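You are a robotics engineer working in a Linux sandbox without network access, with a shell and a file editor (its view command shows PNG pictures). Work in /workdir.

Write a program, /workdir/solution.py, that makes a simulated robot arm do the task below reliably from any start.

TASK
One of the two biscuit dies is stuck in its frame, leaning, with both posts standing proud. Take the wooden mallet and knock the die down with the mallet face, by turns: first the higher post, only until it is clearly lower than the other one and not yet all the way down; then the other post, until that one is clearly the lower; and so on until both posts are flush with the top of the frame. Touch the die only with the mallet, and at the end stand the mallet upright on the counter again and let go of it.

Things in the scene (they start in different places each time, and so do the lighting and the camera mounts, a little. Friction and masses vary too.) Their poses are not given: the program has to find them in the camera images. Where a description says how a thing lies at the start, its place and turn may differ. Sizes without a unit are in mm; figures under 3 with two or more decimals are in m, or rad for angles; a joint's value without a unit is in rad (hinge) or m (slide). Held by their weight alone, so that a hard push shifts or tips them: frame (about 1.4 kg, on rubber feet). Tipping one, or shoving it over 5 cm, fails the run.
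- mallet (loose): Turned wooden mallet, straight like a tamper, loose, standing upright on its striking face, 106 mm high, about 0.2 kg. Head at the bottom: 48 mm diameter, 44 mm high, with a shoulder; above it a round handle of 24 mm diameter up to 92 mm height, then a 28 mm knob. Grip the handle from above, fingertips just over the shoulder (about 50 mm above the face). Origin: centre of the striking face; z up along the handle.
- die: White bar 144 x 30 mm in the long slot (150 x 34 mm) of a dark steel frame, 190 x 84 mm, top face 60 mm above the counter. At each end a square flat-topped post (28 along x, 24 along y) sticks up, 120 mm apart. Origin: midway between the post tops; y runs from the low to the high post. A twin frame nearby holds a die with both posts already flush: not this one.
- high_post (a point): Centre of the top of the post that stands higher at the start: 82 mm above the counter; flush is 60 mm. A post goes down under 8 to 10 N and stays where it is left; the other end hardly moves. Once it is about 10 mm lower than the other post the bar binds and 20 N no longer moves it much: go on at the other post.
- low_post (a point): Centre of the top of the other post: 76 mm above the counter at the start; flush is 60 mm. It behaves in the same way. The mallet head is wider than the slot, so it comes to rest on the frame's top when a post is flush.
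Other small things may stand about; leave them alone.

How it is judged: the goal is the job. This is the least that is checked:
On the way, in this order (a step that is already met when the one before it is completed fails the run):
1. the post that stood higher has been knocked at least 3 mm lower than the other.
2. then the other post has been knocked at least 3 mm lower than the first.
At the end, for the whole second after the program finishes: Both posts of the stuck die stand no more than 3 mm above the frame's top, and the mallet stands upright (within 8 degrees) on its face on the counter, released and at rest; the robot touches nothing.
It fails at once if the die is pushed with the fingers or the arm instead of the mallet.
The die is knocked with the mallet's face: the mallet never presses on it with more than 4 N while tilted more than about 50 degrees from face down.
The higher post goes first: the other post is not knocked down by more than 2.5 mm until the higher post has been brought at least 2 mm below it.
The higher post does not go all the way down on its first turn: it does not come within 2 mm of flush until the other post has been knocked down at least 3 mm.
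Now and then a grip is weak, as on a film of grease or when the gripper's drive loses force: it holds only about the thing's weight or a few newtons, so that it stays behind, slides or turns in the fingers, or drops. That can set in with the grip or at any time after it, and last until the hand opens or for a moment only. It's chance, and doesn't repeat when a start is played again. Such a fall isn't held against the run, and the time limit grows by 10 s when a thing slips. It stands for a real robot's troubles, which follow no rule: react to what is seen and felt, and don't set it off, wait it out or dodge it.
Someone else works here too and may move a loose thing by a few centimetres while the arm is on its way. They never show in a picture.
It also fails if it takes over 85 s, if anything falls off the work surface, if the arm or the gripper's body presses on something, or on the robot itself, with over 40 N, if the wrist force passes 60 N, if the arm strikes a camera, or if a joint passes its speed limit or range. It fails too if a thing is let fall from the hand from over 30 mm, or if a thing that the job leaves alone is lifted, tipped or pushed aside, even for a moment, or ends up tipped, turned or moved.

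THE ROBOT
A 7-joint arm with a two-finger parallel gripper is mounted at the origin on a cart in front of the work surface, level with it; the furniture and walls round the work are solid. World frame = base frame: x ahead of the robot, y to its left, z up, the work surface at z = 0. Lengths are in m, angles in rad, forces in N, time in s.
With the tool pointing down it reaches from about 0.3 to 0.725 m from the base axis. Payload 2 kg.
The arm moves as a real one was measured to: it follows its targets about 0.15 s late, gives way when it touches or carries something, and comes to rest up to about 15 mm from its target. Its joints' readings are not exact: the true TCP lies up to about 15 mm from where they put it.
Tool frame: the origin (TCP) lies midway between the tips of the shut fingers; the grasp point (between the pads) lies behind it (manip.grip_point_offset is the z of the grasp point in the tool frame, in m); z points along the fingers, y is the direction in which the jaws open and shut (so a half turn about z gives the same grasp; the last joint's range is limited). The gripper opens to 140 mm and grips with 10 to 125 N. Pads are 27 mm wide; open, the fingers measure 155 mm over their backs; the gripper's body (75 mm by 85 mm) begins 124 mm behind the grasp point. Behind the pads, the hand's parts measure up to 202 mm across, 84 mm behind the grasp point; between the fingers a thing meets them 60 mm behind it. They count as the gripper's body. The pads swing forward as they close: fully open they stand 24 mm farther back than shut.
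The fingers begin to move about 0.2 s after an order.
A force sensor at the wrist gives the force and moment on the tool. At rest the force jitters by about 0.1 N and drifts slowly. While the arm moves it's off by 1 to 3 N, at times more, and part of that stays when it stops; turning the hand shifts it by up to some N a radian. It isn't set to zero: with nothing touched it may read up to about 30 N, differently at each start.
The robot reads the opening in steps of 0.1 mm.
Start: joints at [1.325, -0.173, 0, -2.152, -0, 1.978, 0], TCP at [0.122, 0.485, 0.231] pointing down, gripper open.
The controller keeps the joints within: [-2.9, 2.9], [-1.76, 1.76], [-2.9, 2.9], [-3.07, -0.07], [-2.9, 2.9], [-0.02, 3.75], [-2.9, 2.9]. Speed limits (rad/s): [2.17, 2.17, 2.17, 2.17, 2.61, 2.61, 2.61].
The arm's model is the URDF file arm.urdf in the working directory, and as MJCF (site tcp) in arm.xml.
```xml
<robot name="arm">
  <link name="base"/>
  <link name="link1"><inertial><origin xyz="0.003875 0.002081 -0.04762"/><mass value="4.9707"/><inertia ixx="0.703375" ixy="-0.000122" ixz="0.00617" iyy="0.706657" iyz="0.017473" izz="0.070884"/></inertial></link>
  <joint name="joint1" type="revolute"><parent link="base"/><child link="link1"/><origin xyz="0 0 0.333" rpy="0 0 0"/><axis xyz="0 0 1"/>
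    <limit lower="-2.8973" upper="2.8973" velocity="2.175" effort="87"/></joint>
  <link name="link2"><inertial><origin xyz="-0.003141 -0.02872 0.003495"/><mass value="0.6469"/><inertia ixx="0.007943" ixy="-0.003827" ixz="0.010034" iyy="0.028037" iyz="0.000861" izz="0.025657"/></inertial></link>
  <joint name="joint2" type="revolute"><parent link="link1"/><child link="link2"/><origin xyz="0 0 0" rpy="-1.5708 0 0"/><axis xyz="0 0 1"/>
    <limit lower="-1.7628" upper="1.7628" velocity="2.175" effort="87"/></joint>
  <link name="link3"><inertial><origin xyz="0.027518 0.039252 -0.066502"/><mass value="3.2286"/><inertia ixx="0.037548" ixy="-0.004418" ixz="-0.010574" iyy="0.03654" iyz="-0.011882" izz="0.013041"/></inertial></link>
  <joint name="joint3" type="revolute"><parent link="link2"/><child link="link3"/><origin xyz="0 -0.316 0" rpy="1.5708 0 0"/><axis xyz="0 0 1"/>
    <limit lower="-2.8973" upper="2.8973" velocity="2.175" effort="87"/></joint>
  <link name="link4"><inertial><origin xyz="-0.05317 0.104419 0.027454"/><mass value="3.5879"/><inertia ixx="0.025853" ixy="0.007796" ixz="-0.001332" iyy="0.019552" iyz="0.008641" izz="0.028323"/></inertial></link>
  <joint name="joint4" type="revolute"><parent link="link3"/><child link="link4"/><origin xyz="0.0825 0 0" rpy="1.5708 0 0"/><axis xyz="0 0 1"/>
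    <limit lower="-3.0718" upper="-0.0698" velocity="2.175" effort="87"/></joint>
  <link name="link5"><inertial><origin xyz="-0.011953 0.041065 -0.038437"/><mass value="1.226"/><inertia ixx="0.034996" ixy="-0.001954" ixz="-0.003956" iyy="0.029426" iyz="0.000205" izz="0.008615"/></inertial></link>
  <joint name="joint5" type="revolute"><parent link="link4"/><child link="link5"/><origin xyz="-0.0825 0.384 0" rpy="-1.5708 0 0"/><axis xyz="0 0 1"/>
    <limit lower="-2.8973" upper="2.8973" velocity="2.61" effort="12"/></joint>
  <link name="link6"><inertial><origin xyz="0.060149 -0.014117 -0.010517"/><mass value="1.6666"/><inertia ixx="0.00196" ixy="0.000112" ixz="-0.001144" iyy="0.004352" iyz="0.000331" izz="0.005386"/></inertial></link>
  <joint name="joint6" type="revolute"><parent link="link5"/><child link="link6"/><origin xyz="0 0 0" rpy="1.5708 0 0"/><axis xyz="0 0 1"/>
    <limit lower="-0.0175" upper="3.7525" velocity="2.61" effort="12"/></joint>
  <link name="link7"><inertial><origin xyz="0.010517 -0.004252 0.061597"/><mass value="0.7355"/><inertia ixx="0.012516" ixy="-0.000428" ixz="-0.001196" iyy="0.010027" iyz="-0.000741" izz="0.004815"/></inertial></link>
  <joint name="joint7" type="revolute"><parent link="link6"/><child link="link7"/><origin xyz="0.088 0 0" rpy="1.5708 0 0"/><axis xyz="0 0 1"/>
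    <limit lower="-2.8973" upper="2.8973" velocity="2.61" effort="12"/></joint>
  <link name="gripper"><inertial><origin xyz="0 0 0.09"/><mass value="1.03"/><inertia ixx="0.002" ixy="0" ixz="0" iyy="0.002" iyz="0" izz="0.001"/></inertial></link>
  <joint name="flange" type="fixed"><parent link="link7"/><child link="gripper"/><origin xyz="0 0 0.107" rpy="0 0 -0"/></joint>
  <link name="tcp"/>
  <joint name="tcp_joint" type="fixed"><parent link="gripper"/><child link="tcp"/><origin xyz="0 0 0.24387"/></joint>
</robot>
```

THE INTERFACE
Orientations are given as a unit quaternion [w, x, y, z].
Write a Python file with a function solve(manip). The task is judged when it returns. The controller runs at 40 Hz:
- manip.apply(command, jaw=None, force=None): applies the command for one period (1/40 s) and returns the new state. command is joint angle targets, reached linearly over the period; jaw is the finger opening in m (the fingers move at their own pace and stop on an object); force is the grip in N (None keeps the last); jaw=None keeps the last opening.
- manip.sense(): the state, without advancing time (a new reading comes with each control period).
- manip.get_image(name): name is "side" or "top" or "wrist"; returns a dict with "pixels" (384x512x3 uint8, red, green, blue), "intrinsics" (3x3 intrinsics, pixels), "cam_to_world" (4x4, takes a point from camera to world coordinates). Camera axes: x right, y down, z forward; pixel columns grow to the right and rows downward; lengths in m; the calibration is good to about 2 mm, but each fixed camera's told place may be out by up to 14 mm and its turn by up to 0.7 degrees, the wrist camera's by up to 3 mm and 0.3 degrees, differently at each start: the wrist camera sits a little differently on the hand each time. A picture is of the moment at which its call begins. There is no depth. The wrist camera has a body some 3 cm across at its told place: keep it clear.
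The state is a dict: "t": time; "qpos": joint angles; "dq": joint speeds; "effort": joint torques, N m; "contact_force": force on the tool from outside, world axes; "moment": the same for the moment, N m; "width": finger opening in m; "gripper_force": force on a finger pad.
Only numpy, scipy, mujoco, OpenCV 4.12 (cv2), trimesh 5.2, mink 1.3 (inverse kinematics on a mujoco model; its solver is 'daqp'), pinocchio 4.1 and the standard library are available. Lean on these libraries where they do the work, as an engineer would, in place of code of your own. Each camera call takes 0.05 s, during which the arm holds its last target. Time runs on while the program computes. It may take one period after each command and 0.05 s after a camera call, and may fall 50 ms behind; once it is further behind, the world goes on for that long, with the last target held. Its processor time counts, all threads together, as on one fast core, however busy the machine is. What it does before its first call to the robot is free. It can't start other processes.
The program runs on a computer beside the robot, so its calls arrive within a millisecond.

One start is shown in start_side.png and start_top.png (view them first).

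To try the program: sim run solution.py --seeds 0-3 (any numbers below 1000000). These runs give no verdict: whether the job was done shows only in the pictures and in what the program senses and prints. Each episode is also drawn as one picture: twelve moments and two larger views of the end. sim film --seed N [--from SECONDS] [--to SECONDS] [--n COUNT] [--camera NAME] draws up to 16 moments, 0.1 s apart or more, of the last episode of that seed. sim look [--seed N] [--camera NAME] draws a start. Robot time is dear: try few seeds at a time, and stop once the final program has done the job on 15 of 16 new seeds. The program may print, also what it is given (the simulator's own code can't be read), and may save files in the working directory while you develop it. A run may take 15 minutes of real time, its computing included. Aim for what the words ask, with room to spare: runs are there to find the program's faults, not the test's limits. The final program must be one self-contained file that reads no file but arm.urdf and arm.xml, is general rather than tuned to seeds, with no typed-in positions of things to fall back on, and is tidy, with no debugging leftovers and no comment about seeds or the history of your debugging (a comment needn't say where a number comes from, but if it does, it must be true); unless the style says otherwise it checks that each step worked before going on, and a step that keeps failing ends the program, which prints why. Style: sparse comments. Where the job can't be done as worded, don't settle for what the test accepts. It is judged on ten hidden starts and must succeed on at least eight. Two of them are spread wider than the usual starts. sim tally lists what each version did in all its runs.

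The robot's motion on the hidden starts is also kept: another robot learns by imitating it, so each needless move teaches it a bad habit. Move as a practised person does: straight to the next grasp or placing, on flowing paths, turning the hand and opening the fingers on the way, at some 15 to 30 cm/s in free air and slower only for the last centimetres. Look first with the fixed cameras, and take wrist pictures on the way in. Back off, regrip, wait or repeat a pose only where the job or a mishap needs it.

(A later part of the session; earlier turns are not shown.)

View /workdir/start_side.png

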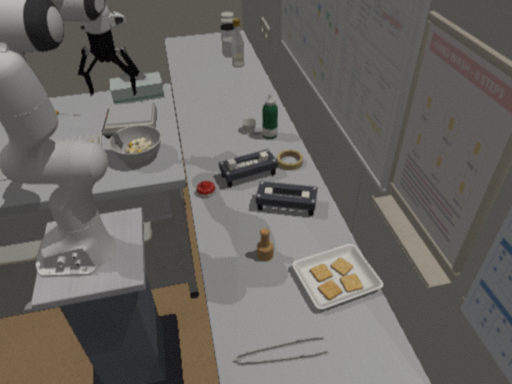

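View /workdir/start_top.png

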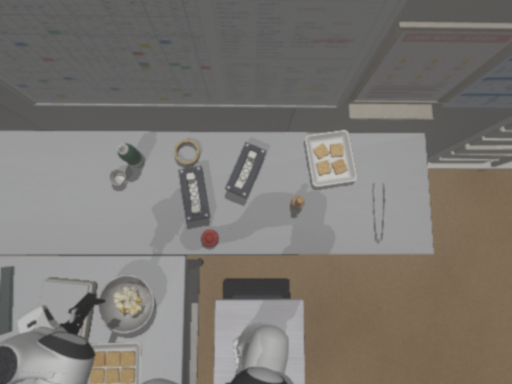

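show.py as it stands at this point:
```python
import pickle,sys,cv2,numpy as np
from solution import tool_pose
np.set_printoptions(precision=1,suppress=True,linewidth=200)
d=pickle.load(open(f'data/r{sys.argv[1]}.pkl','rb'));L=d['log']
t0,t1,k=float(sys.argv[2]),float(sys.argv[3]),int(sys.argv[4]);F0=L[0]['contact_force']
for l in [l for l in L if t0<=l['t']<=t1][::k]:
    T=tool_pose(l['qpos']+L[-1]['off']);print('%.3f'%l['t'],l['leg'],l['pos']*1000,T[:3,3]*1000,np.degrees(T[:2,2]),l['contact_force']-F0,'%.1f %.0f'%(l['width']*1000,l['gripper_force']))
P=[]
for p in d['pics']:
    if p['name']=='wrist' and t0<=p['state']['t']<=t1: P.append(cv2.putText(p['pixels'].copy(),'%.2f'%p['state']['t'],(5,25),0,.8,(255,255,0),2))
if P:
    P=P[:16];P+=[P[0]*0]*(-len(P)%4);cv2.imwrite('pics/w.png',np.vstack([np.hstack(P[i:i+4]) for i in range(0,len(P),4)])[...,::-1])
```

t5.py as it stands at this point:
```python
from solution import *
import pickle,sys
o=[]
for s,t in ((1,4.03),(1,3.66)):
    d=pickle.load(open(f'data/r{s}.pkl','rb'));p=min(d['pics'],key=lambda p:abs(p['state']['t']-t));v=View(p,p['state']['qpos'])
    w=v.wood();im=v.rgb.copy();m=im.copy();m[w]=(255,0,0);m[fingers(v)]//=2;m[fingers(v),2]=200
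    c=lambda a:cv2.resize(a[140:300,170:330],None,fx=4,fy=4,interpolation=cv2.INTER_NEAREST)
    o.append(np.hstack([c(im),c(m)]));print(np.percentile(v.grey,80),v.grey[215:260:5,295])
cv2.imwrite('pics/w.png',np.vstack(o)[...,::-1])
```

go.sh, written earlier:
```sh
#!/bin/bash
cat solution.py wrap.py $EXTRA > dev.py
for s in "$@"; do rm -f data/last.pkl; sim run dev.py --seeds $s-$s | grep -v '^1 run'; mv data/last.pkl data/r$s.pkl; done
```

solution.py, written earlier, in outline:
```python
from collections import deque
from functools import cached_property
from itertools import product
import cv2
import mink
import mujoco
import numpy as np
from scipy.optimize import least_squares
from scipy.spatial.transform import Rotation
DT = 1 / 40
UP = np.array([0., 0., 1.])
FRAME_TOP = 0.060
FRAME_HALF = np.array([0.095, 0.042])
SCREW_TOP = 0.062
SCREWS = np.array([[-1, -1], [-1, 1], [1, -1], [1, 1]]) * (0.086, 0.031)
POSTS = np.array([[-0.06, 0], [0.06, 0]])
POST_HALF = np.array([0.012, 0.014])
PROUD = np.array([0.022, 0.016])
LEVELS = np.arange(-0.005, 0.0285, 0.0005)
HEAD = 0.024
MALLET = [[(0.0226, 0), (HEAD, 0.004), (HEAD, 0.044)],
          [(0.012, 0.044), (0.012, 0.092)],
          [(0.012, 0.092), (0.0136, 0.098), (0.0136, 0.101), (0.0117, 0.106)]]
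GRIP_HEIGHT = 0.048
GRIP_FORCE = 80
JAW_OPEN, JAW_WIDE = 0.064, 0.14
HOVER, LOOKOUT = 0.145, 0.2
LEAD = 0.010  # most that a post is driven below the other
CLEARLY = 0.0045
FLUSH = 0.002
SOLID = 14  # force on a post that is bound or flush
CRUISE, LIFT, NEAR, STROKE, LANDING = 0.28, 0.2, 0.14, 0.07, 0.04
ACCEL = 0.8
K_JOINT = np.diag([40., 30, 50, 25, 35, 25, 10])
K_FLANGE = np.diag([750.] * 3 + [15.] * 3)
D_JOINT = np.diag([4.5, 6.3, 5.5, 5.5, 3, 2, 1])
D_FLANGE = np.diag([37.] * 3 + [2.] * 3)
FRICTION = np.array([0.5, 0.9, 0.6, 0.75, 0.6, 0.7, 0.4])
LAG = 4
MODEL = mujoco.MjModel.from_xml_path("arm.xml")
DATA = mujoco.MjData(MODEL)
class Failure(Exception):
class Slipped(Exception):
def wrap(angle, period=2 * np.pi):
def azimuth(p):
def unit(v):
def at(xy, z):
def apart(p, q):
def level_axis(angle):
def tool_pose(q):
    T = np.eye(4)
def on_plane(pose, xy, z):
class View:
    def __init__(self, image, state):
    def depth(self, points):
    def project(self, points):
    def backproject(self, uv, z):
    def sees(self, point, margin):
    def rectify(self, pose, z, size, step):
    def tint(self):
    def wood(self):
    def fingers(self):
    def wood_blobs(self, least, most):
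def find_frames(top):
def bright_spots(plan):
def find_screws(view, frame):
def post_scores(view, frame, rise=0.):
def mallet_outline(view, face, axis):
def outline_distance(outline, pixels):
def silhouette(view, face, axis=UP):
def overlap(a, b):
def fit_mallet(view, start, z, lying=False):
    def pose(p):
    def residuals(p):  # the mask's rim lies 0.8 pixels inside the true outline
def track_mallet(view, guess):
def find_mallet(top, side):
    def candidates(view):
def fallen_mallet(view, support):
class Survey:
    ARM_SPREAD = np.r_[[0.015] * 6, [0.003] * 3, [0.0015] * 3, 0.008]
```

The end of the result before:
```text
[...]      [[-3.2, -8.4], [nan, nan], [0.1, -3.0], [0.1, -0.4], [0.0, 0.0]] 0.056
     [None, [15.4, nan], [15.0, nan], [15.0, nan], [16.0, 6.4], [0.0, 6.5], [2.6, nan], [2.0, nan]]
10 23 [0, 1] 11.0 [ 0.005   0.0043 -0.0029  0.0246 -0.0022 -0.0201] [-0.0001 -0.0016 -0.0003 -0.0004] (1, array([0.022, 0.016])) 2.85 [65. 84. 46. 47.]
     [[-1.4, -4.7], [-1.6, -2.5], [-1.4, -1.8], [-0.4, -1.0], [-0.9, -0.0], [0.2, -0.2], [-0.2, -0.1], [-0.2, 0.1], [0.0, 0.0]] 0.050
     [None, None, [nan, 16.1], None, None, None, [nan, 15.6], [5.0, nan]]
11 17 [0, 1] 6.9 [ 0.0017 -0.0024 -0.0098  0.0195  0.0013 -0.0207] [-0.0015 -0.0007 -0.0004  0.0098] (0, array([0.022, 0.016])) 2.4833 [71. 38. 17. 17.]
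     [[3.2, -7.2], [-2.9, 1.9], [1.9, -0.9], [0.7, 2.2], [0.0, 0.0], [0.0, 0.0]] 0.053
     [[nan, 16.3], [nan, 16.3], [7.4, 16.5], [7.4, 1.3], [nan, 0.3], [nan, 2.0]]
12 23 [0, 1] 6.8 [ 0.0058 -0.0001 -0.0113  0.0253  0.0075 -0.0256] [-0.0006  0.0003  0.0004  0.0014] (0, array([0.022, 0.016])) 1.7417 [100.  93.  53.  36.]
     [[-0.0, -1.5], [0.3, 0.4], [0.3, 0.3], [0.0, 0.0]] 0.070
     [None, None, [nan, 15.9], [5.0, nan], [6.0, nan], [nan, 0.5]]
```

```bash
cd /workdir; ./go.sh 9 10 11 13 14 15
```

```text
seed 9: ran (15.7 s, 0.35 s of it while the program computed)
  peaks (forces smoothed over 0.04 s; joint_speed as a share of its limit): {'wrist_N': 12.33, 'joint_speed': 0.46}; upsets: ['frame was moved 22 mm at 6.2 s']
  printed:
    survey [ 0.0086  0.0095 -0.005   0.0227  0.0063 -0.0244] 0.0038 [77.1702 99.1154 74.6324 77.5031] (1, array([0.016, 0.022])) True
    grip 4.675 (0.023842000000000002, 77.76538262172835) [ 0.0004 -0.0005  0.0489]
    posts 6.03 [0.0152    nan] [0.016 0.022]
    posts 6.55 [0.0151    nan] [0.016 0.022]
    broken off
    posts 6.7 [0.0151    nan] [0.016 0.022]
    knock 7.67 [0.0216 0.0075] 14.2 [-0.0012 -0.003 ]
    posts 8.3 [0.0155 0.006 ] [0.016 0.008]
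    knock 9.3 [0.0166 0.0003] 14.4 [-0.0019 -0.0045]
    posts 9.93 [-0.0002  0.0067] [0.    0.008]
    knock 10.72 [ 0.0069 -0.0002] 16.5 [ 0.0005 -0.0024]
    posts 11.35 [0.0026    nan] [0. 0.]
    down 13.2 0.0001542347992571913 6.476530644263614
    The die is flush and the mallet stands on the counter.
seed 9 drawn, picture: /workdir/pics/film_33_9.png
seed 10: ran (16.27 s, 0.23 s of it while the program computed)
  peaks (forces smoothed over 0.04 s; joint_speed as a share of its limit): {'wrist_N': 11.05, 'joint_speed': 0.53}
  printed:
    survey [ 0.     -0.002  -0.0072  0.0249 -0.0029 -0.0194] -0.0009 [86.6968 68.9705  0.     17.0105] (1, array([0.022, 0.016])) True
    grip 4.45 (0.023842000000000002, 77.62407727135724) [ 0.0003 -0.0002  0.0489]
    SLIP 4.675 0.024497 43.34106305886962 False
    down 6.025 -1.138517549656437e-05 4.832056825599826
    grip 7.0 (0.023842000000000002, 77.7448344786535) [0.0015 0.     0.0493]
    posts 7.85 None [0.022 0.016]
    posts 8.4 [   nan 0.0161] [0.022 0.016]
    knock 9.07 [0.024 0.013] 8.1 [-0.0026 -0.    ]
    posts 9.7 [0.0051    nan] [0.0054 0.016 ]
    knock 10.45 [0.0175 0.001 ] 25.1 [-0.0021 -0.0019]
    posts 11.07 [0.0063    nan] [0.0054 0.    ]
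    knock 11.75 [0.0085 0.0018] 20.8 [-0.003   0.0004]
    posts 12.38 [   nan 0.0005] [0. 0.]
    down 13.8 -5.7100664895837205e-06 10.986966592341059
    The die is flush and the mallet stands on the counter.
seed 10 drawn, picture: /workdir/pics/film_34_10.png
seed 11: ran (13.07 s, 0.17 s of it while the program computed)
  peaks (forces smoothed over 0.04 s; joint_speed as a share of its limit): {'wrist_N': 12.07, 'joint_speed': 0.33}
  printed:
    survey [ 0.0065 -0.0031 -0.0026  0.0147 -0.0015 -0.0141] 0.0073 [35.4775 16.5843  0.      0.    ] (0, array([0.022, 0.016])) True
    grip 4.375 (0.023842000000000002, 77.67387549947671) [0.0003 0.0002 0.0486]
    posts 5.45 [   nan 0.0165] [0.022 0.016]
    gone 6
    knock 6.15 [0.0224 0.0105] 8.7 [-0.0023 -0.0014]
    posts 6.78 [0.0077    nan] [0.0059 0.016 ]
    gone 11
    knock 7.53 [0.0162 0.0004] 22.7 [-0.0007 -0.0031]
    posts 8.15 [0.0078 0.0009] [0.0059 0.    ]
    gone 8
    knock 8.88 [0.0078 0.0003] 17.6 [-0.0024  0.0007]
    posts 9.5 None [0. 0.]
    down 10.6 0.00011441872044554158 8.528973115001476
    The die is flush and the mallet stands on the counter.
seed 11 drawn, picture: /workdir/pics/film_35_11.png
seed 13: ran (20.72 s, 0.34 s of it while the program computed)
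  peaks (forces smoothed over 0.04 s; joint_speed as a share of its limit): {'wrist_N': 12.69, 'joint_speed': 0.51}; upsets: ['frame was moved 32 mm at 1.4 s']
  printed:
    survey [ 0.0093  0.0072 -0.0048  0.0215  0.0067 -0.0231] -0.0001 [90.2096 98.4065 68.7238 82.5375] (1, array([0.022, 0.016])) True
    grip 4.7667 (0.023842000000000002, 77.78697071800707) [ 0.0002 -0.0003  0.0488]
    SLIP 4.9917 0.024759000000000003 31.947415022877976 False
    found 6.9917 [ 0.6    -0.0909  0.    ] [0. 0. 1.]
    grip 8.7417 (0.023842000000000002, 77.7697709230415) [0.0007 0.0004 0.0489]
    posts 10.79 [0.0225 0.0158] [0.022 0.016]
    posts 11.29 [   nan 0.0156] [0.022 0.016]
    knock 12.02 [0.0221 0.0094] 7.6 [-0.0006 -0.003 ]
    posts 12.64 [0.0053    nan] [0.0056 0.016 ]
    knock 13.72 [ 0.0161 -0.0001] 14.3 [ 0.0007 -0.0021]
    posts 14.34 [0.0066    nan] [0.0056 0.    ]
    knock 15.07 [ 0.0072 -0.    ] 15.9 [-0.0028 -0.0013]
    posts 15.69 [   nan 0.0008] [0. 0.]
    down 18.2417 -4.800944083011016e-05 4.681735865504656
    The die is flush and the mallet stands on the counter.
seed 13 drawn, picture: /workdir/pics/film_36_13.png
seed 14: ran (15.79 s, 0.34 s of it while the program computed)
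  peaks (forces smoothed over 0.04 s; joint_speed as a share of its limit): {'wrist_N': 12.79, 'joint_speed': 0.48}
  printed:
    survey [ 0.0013  0.     -0.0113  0.0243  0.004  -0.0254] -0.0007 [69.3872 56.688  62.3965 64.1858] (0, array([0.022, 0.016])) True
    grip 4.7917 (0.023842000000000002, 77.66882950934814) [ 0.0004 -0.0002  0.049 ]
    posts 6.52 [nan nan] [0.022 0.016]
    posts 7.02 [   nan 0.0156] [0.022 0.016]
    knock 7.74 [0.0221 0.0092] 8.0 [-0.0013 -0.0023]
    posts 8.37 [0.0054 0.0158] [0.0057 0.016 ]
    knock 9.09 [0.0178 0.0013] 21.3 [-0.0017 -0.0015]
    posts 9.72 [0.0076 0.0001] [0.0057 0.    ]
    knock 10.47 [0.0064 0.0001] 20.4 [-0.0006 -0.0001]
    posts 11.09 [   nan 0.0013] [0. 0.]
    down 13.3167 5.385452964720705e-05 10.335323839686458
    The die is flush and the mallet stands on the counter.
seed 14 drawn, picture: /workdir/pics/film_37_14.png
seed 15: ran (6.41 s, 0.23 s of it while the program computed)
  peaks (forces smoothed over 0.04 s; joint_speed as a share of its limit): {'wrist_N': 3.22, 'joint_speed': 0.28}
  printed:
    survey [ 0.0094  0.0007 -0.0049  0.025  -0.     -0.0189] 0.0058 [42.4629 58.7927  0.      0.    ] None False
    Stopped: the mallet is nowhere to be seen standing or lying on the counter
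seed 15 drawn, picture: /workdir/pics/film_38_15.png
```

```bash
cd /workdir; python show.py 10 4.3 6.1 2 | cut -c1-120; echo; python show.py 13 4.6 6 2| cut -c1-120; python show.py 15 0 7 100 >/dev/null; python - <<'E'
import pickle,numpy as np
for s in (9,13,14,15):
    d=pickle.load(open(f'data/r{s}.pkl','rb'));t=np.array([l['t'] for l in d['log']]);dt=np.diff(t);print(s,[(round(a,2),round(b,3)) for a,b in zip(t.tolist(),dt.tolist()) if b>.08])
E
```

View /workdir/pics/w.png

```text
4.300 14 [439.4 -47.3  48.4] [439.5 -47.5  48.9] [-0.1 -0.1] [0.1 0.4 0. ] 47.9 0
4.350 14 [439.4 -47.3  48.4] [439.4 -47.5  48.8] [-0.1 -0.1] [ 0.2  0.4 -0.3] 35.4 0
4.400 14 [439.4 -47.3  48.4] [439.3 -47.5  48.7] [-0.  -0.1] [-1.6  1.8  8.6] 24.4 71
4.500 0 [439.4 -47.3  53.4] [439.7 -47.5  48.9] [ 0.  -0.1] [-0.6  0.6  2.2] 23.8 78
4.550 0 [439.4 -47.3  58.9] [439.8 -47.5  48.9] [ 0.  -0.1] [-0.1  0.4  1.3] 23.8 78
4.600 0 [439.4 -47.3  66.4] [440.  -47.5  49.3] [ 0.1 -0.1] [ 1.1 -0.7 -3.5] 23.8 78
4.650 0 [439.4 -47.3  75.9] [440.1 -47.6  50.8] [ 0.1 -0.1] [ 0.  -0.9 -3.7] 23.8 76
4.700 0 [439.4 -47.3  85.4] [439.9 -47.5  54.2] [ 0.1 -0.1] [-0.5 -0.6 -5.1] 24.8 37
4.750 0 [439.4 -47.3  92.9] [439.7 -47.6  60.3] [ 0.1 -0.1] [-0.1  0.3 -4.5] 24.9 33
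4.800 0 [439.4 -47.3  98.4] [439.9 -47.6  68.6] [ 0.1 -0.1] [-0.1 -0.3 -2.7] 24.9 33
4.850 0 [439.4 -47.3 101.9] [440.3 -47.7  78. ] [ 0.1 -0.1] [ 0.9  0.  -1.6] 24.9 33
4.900 0 [439.4 -47.3 103.4] [440.6 -47.7  87.1] [ 0.2 -0.1] [-0.5  0.9 -1.2] 24.9 33
4.950 0 [439.4 -47.3 102.9] [440.7 -47.7  94.5] [ 0.2 -0.1] [ 0.6  0.7 -0.7] 24.9 33
5.000 0 [439.4 -47.3 100.4] [440.6 -47.7  99.5] [ 0.2 -0.1] [ 0.1 -0.1 -0.1] 24.9 33
5.050 0 [439.4 -47.3  95.9] [440.2 -47.7 102. ] [ 0.2 -0.1] [ 0.2 -0.1 -0.5] 24.9 33
5.100 0 [439.4 -47.3  89.4] [439.8 -47.7 102.4] [ 0.2 -0.1] [ 0.2  0.2 -1.9] 24.9 33
5.150 0 [439.4 -47.3  82.4] [439.  -47.6 101. ] [ 0.  -0.1] [-1.  -0.4 -0.6] 24.9 33
5.200 0 [439.4 -47.3  76.5] [438.2 -47.5  97.4] [-0.2 -0.1] [-0.5  0.5 -0.7] 24.9 33
5.250 0 [439.4 -47.3  72.1] [437.6 -47.4  91.7] [-0.2 -0.1] [-0.2  0.3 -1.3] 24.9 33
5.300 1 [439.4 -47.3  69.6] [437.1 -47.4  84.8] [-0.3 -0.1] [ 0.6 -0.7 -1.9] 24.9 33
5.350 1 [439.4 -47.3  67.6] [436.8 -47.3  77.9] [-0.3 -0.1] [ 0.2 -0.  -3.7] 24.9 33
5.400 1 [439.4 -47.3  65.6] [436.7 -47.3  72.2] [-0.4 -0.1] [ 0.8  0.1 -4. ] 24.9 33
5.450 1 [439.4 -47.3  63.6] [436.9 -47.3  68.4] [-0.4 -0.1] [ 0.1 -0.1 -4.1] 24.9 33
5.500 1 [439.4 -47.3  61.6] [437.4 -47.4  66.1] [-0.3 -0.1] [ 0.2  0.3 -3.2] 24.9 33
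5.550 1 [439.4 -47.3  59.6] [438.  -47.5  64.7] [-0.3 -0.1] [-0.4  0.  -2.8] 24.9 33
5.600 1 [439.4 -47.3  57.6] [438.6 -47.5  63.6] [-0.2 -0.1] [ 0.   0.4 -1.8] 24.9 33
5.650 1 [439.4 -47.3  55.6] [439.1 -47.6  62.3] [-0.2 -0.1] [-0.1  0.1 -1.9] 24.9 33
5.700 1 [439.4 -47.3  53.6] [439.3 -47.6  60.8] [-0.1 -0.1] [ 0.1  0.2 -2.1] 24.9 33
5.750 1 [439.4 -47.3  51.6] [439.4 -47.6  59.1] [-0.1 -0.1] [ 0.   0.  -2.3] 24.9 33
5.800 1 [439.4 -47.3  49.7] [439.3 -47.6  57.1] [-0.1 -0.1] [-0.2  0.  -2.4] 24.9 33
5.850 1 [439.4 -47.3  48.7] [439.3 -47.6  55. ] [-0.  -0.1] [ 0.5 -0.1 -2.7] 24.9 33
5.900 1 [439.4 -47.3  48.2] [439.1 -47.6  52.8] [-0.  -0.1] [ 0.2  0.9 -2.5] 24.9 33
5.950 1 [439.4 -47.3  48.2] [439.  -47.5  50.8] [-0.  -0.1] [ 0.4  0.4 -2.8] 24.9 33
6.000 1 [439.4 -47.3  48.2] [439.  -47.5  49.3] [-0.  -0.1] [-0.   0.5 -2.6] 24.9 33
6.050 1 [439.4 -47.3  48.2] [439.3 -47.6  48.8] [-0.  -0.1] [0.1 1.2 0.1] 24.9 33
6.100 1 [439.4 -47.3  48.2] [439.4 -47.6  48.8] [ 0.  -0.1] [-0.6  0.2 -0.3] 24.9 33

4.617 14 [596.2 -89.7  48.4] [596.1 -89.5  48.6] [-0.  0.] [0.9 0.6 0.1] 47.9 0
4.667 14 [596.2 -89.7  48.4] [596.1 -89.6  48.6] [-0. -0.] [ 0.8  0.3 -0. ] 35.4 0
4.717 14 [596.2 -89.7  48.4] [596.1 -89.7  48.6] [-0. -0.] [-1.7 -0.8  8.1] 24.4 70
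4.817 0 [596.2 -89.7  53.4] [596.3 -90.   48.8] [ 0. -0.] [0.4 0.2 2.2] 23.8 78
4.867 0 [596.2 -89.7  58.9] [596.4 -90.   48.8] [ 0. -0.] [0.5 0.6 1.5] 23.8 78
4.917 0 [596.2 -89.7  66.4] [596.5 -90.   49.1] [ 0.1 -0.1] [ 0.7  0.2 -2.5] 23.8 78
4.967 0 [596.2 -89.7  75.9] [596.9 -90.   50.3] [ 0.1 -0.1] [ 0.7  0.2 -3.4] 23.8 78
5.017 0 [596.2 -89.7  85.4] [597.1 -90.   53.6] [ 0.2 -0.2] [ 0.2 -0.  -3.6] 25.5 14
5.067 0 [596.2 -89.7  92.9] [597.7 -90.3  59.9] [ 0.2 -0.3] [-0.7 -1.  -3. ] 25.9 8
5.117 0 [596.2 -89.7  98.4] [598.2 -90.8  68.8] [ 0.2 -0.3] [ 0.9 -0.1 -2. ] 25.9 7
5.167 0 [596.2 -89.7 101.9] [598.8 -91.2  78.9] [ 0.3 -0.3] [2.2 0.7 1.2] 25.9 6
5.217 0 [596.2 -89.7 103.4] [599.  -91.5  88.6] [ 0.3 -0.4] [1.1 0.1 0.5] 25.9 5
5.267 0 [596.2 -89.7 102.9] [598.9 -91.6  96.4] [ 0.3 -0.4] [1.3 1.4 1.8] 25.9 5
5.317 0 [596.2 -89.7 100.4] [598.8 -91.6 101.8] [ 0.4 -0.4] [0.9 0.9 4.3] 23.2 4
5.367 0 [596.2 -89.7  96.9] [599.2 -91.7 105.6] [ 0.5 -0.4] [ 2.1 -0.7  3.3] 11.4 0
5.417 0 [596.2 -89.7  95.4] [598.9 -91.7 107. ] [ 0.5 -0.4] [0.3 0.5 1.9] 0.4 0
5.467 0 [596.2 -89.7  95.9] [598.  -91.6 105.5] [ 0.3 -0.4] [1.1 1.1 1.4] 0.0 0
5.517 0 [596.2 -89.7  98.4] [598.  -91.6 105. ] [ 0.3 -0.4] [-0.5  1.1 10. ] 0.0 5
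5.567 0 [596.2 -89.7 102.9] [597.9 -91.5 105. ] [ 0.3 -0.4] [ 0.5 -0.1 11.8] 3.9 6
5.617 0 [596.2 -89.7 109.4] [598.  -91.6 105.2] [ 0.3 -0.4] [-0.3 -1.2  7.1] 16.0 3
5.667 0 [596.2 -89.7 117.9] [598.  -91.6 105.7] [ 0.3 -0.4] [1.4 0.1 0.4] 28.6 0
5.717 0 [596.2 -89.7 127.9] [596.8 -91.4 106.3] [ 0.2 -0.4] [ 1.   0.3 -0.9] 41.1 0
5.767 0 [596.2 -89.7 137.9] [595.4 -91.2 108.3] [-0.  -0.3] [ 0.9  0.5 -2.5] 53.6 0
5.817 0 [596.2 -89.7 147.9] [594.7 -91.1 112.8] [-0.2 -0.3] [-0.2  1.2 -2. ] 63.3 0
5.867 0 [596.2 -89.7 157.9] [594.7 -91.2 120. ] [-0.2 -0.3] [ 0.3  0.7 -1.1] 63.9 0
5.917 0 [596.2 -89.7 167.8] [595.2 -91.3 129.5] [-0.2 -0.3] [ 0.7  0.7 -0.5] 64.1 0
5.967 0 [596.2 -89.7 176.6] [595.8 -91.5 140.2] [-0.2 -0.3] [1.2 0.9 1.2] 64.1 0
9 [(2.23, 0.133), (2.56, 0.133), (2.89, 0.125), (3.24, 0.133)]
13 [(1.72, 0.125), (2.04, 0.125), (2.39, 0.125), (2.74, 0.125)]
14 [(1.52, 0.125), (2.22, 0.125), (2.57, 0.125), (2.92, 0.125)]
15 [(2.11, 0.125), (2.46, 0.125)]
```

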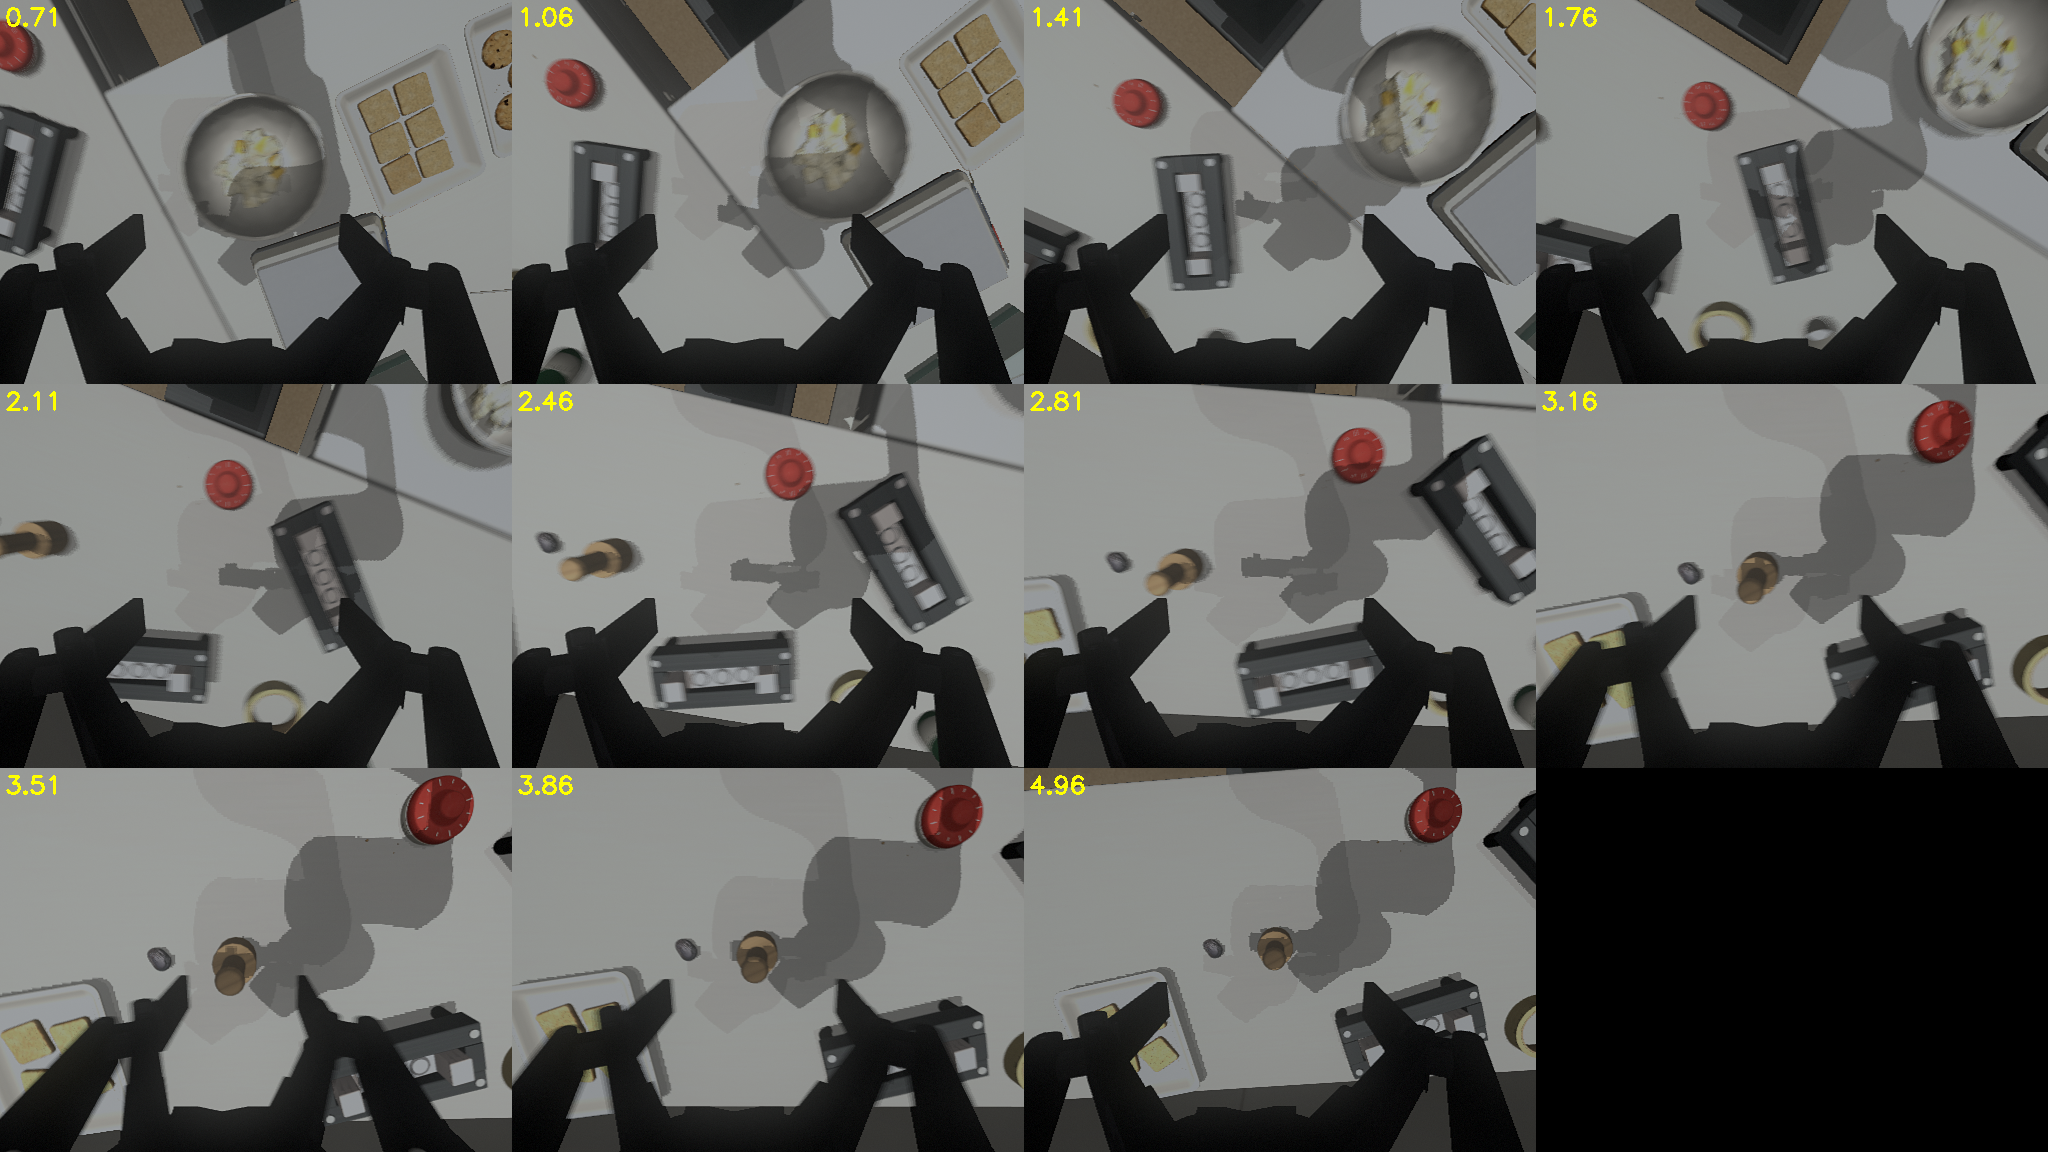

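```bash
cd /workdir; cat > t5.py <<'E'
from solution import *
import pickle,sys
np.set_printoptions(precision=2,suppress=True,linewidth=200)
d=pickle.load(open(f'data/r15.pkl','rb'));o=[]
for t,(u,v) in ((3.51,(234,200)),(4.96,(250,180)),(2.46,(210,290))):
    p=min(d['pics'],key=lambda p:abs(p['state']['t']-t));V=View(p,p['state'])
    im=(V.rgb*1.6).clip(0,255).astype(np.uint8);m=im.copy();m[V.wood]=(255,0,0);m[V.fingers]//=2;m[V.fingers,2]=200
    c=lambda a:cv2.resize(a[v-50:v+50,u-80:u+80],None,fx=5,fy=5,interpolation=cv2.INTER_NEAREST)
    o.append(np.hstack([c(im),c(m)]));print(np.percentile(V.grey,80));print(V.grey[v-32:v+30:3,u]);print(V.tint[0][v-32:v+30:3,u]);print(V.tint[1][v-32:v+30:3,u])
cv2.imwrite('pics/w.png',np.vstack(o)[...,::-1])
E
python t5.py;  OMP_NUM_THREADS=1 OPENBLAS_NUM_THREADS=1 python -m cProfile -s tottime replay.py 9 13 14 | head -50 | cut -c1-150
```

View /workdir/pics/w.png

```text
155.0
[146.  59.  56. 128.  92.  93.  71.  53.  53.  51.  51.  59.  72.  83.  81.  79.  80.  85.  89.  80. 148.]
[0.02 0.09 0.12 0.17 0.17 0.16 0.15 0.1  0.1  0.12 0.12 0.13 0.15 0.18 0.16 0.16 0.17 0.16 0.17 0.15 0.01]
[0.   0.12 0.12 0.24 0.22 0.22 0.18 0.11 0.11 0.1  0.12 0.17 0.19 0.21 0.22 0.22 0.2  0.21 0.22 0.2  0.  ]
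143.0
[134. 136. 133. 136.  50.  77. 114. 114.  55.  49.  47.  55.  72.  75.  76.  69.  77.  79. 115. 134. 134.]
[0.01 0.01 0.01 0.02 0.1  0.15 0.17 0.17 0.12 0.12 0.11 0.14 0.15 0.16 0.17 0.16 0.16 0.16 0.05 0.01 0.01]
[ 0.    0.   -0.01 -0.01  0.12  0.2   0.26  0.24  0.16  0.1   0.1   0.15  0.21  0.21  0.2   0.2   0.21  0.22  0.04  0.    0.  ]
158.0
[ 56.  44.  44.  53.  77.  74.  76.  74.  74.  92. 160. 158. 157. 159. 145.  38.  39.  75.  71.  73.  71.]
[-0.   -0.03 -0.01 -0.02 -0.03 -0.03 -0.01 -0.03 -0.03 -0.01 -0.01 -0.01 -0.01 -0.01 -0.   -0.01 -0.03 -0.01 -0.03 -0.01 -0.03]
[-0.    0.   -0.02 -0.02 -0.03 -0.03 -0.03 -0.02 -0.02 -0.03 -0.03 -0.03 -0.04 -0.04 -0.03 -0.02 -0.02 -0.03 -0.02 -0.03 -0.03]
9 30 [0, 1] 12.6 [ 0.0086  0.0095 -0.005   0.0227  0.0063 -0.0244] [-0.0007 -0.0011  0.0001  0.0038] (1, array([0.016, 0.022])) 1.875 [77. 99. 75. 78.
     [[-0.4, -7.4], [-0.4, -6.3], [nan, nan], [0.2, 0.1], [0.0, 0.0]] 0.074
     [[15.2, nan], [15.1, nan], [15.1, nan], [15.5, 6.0], [-0.2, 6.7], [2.6, nan]]
13 30 [0, 2] 10.7 [ 0.0093  0.0072 -0.0048  0.0215  0.0067 -0.0231] [-0.002  -0.001   0.0001 -0.0001] (1, array([0.022, 0.016])) 1.3667 [90. 98. 69. 8
     [[-1.0, -2.5], [-0.7, -0.9], [-0.1, 0.1], [0.0, 0.0]] 0.065
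     [None, [22.5, 15.8], [nan, 15.6], [5.3, nan]]
14 31 [0, 1] 7.0 [ 0.001  -0.0012 -0.0111  0.0252  0.0033 -0.0261] [-0.0009 -0.0004  0.0004  0.0015] (0, array([0.022, 0.016])) 1.5167 [69. 57. 78. 88
     [[-0.2, 0.1], [0.1, 0.5], [0.3, -0.1], [0.3, 0.4], [0.0, 0.0]] 0.071
     [[nan, nan], [nan, 15.6], [5.4, 15.9], [7.6, 0.1], [nan, 1.4]]
         1817451 function calls (1799773 primitive calls) in 2.429 seconds

   Ordered by: internal time

   ncalls  tottime  percall  cumtime  percall filename:lineno(function)
      182    0.582    0.003    0.582    0.003 {filter2D}
     3309    0.104    0.000    0.104    0.000 {moments}
       55    0.059    0.001    0.823    0.015 solution.py:186(bright_spots)
    37871    0.051    0.000    0.051    0.000 {method 'reduce' of 'numpy.ufunc' objects}
      566    0.048    0.000    0.048    0.000 {built-in method marshal.loads}
    99/96    0.044    0.000    0.047    0.000 {built-in method _imp.create_dynamic}
     2059    0.041    0.000    0.139    0.000 solution.py:378(cameras)
    99/77    0.040    0.000    0.099    0.001 {built-in method _imp.exec_dynamic}
     4873    0.036    0.000    0.050    0.000 _index_tricks_impl.py:344(__getitem__)
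    12326    0.034    0.000    0.071    0.000 _methods.py:117(_mean)
       58    0.033    0.001    0.033    0.001 {warpPerspective}
     1981    0.031    0.000    0.262    0.000 solution.py:394(residuals)
        3    0.028    0.009    0.028    0.009 {built-in method _pickle.load}
    11041    0.028    0.000    0.060    0.000 solution.py:89(tool_pose)
     6660    0.026    0.000    0.151    0.000 _function_base_impl.py:4025(_median)
       65    0.026    0.000    0.945    0.015 solution.py:208(find_screws)
     2612    0.025    0.000    0.098    0.000 solution.py:97(on_plane)
     9031    0.023    0.000    0.023    0.000 {method 'partition' of 'numpy.ndarray' objects}
     2371    0.022    0.000    0.126    0.000 _function_base_impl.py:4788(_quantile)
    42896    0.019    0.000    0.020    0.000 {built-in method numpy.array}
     1661    0.019    0.000    0.019    0.000 solution.py:115(project)
       21    0.018    0.001    0.036    0.002 solution.py:134(tint)
    13100    0.017    0.000    0.024    0.000 _twodim_base_impl.py:176(eye)
     9721    0.017    0.000    0.026    0.000 numeric.py:1420(normalize_axis_tuple)
   119452    0.016    0.000    0.017    0.000 {built-in method builtins.isinstance}
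      312    0.016    0.000    0.068    0.000 solution.py:248(mallet_outline)
     2371    0.015    0.000    0.016    0.000 _function_base_impl.py:4657(_lerp)
     9772    0.015    0.000    0.015    0.000 {method 'astype' of 'numpy.ndarray' objects}
     2371    0.015    0.000    0.036    0.000 _function_base_impl.py:4753(_get_indexes)
     2587    0.014    0.000    0.019    0.000 _stride_tricks_impl.py:340(_broadcast_to)
       43    0.014    0.000    0.014    0.000 {built-in method builtins.compile}
        3    0.013    0.004    0.300    0.100 solution.py:161(find_frames)
     2059    0.013    0.000    0.013    0.000 {Rodrigues}
     9031    0.013    0.000    0.297    0.000 _function_base_impl.py:3857(_ureduce)
    16144    0.013    0.000    0.032    0.000 {method 'any' of 'numpy.generic' objects}
    12326    0.013    0.000    0.015    0.000 _methods.py:75(_count_reduce_items)
```

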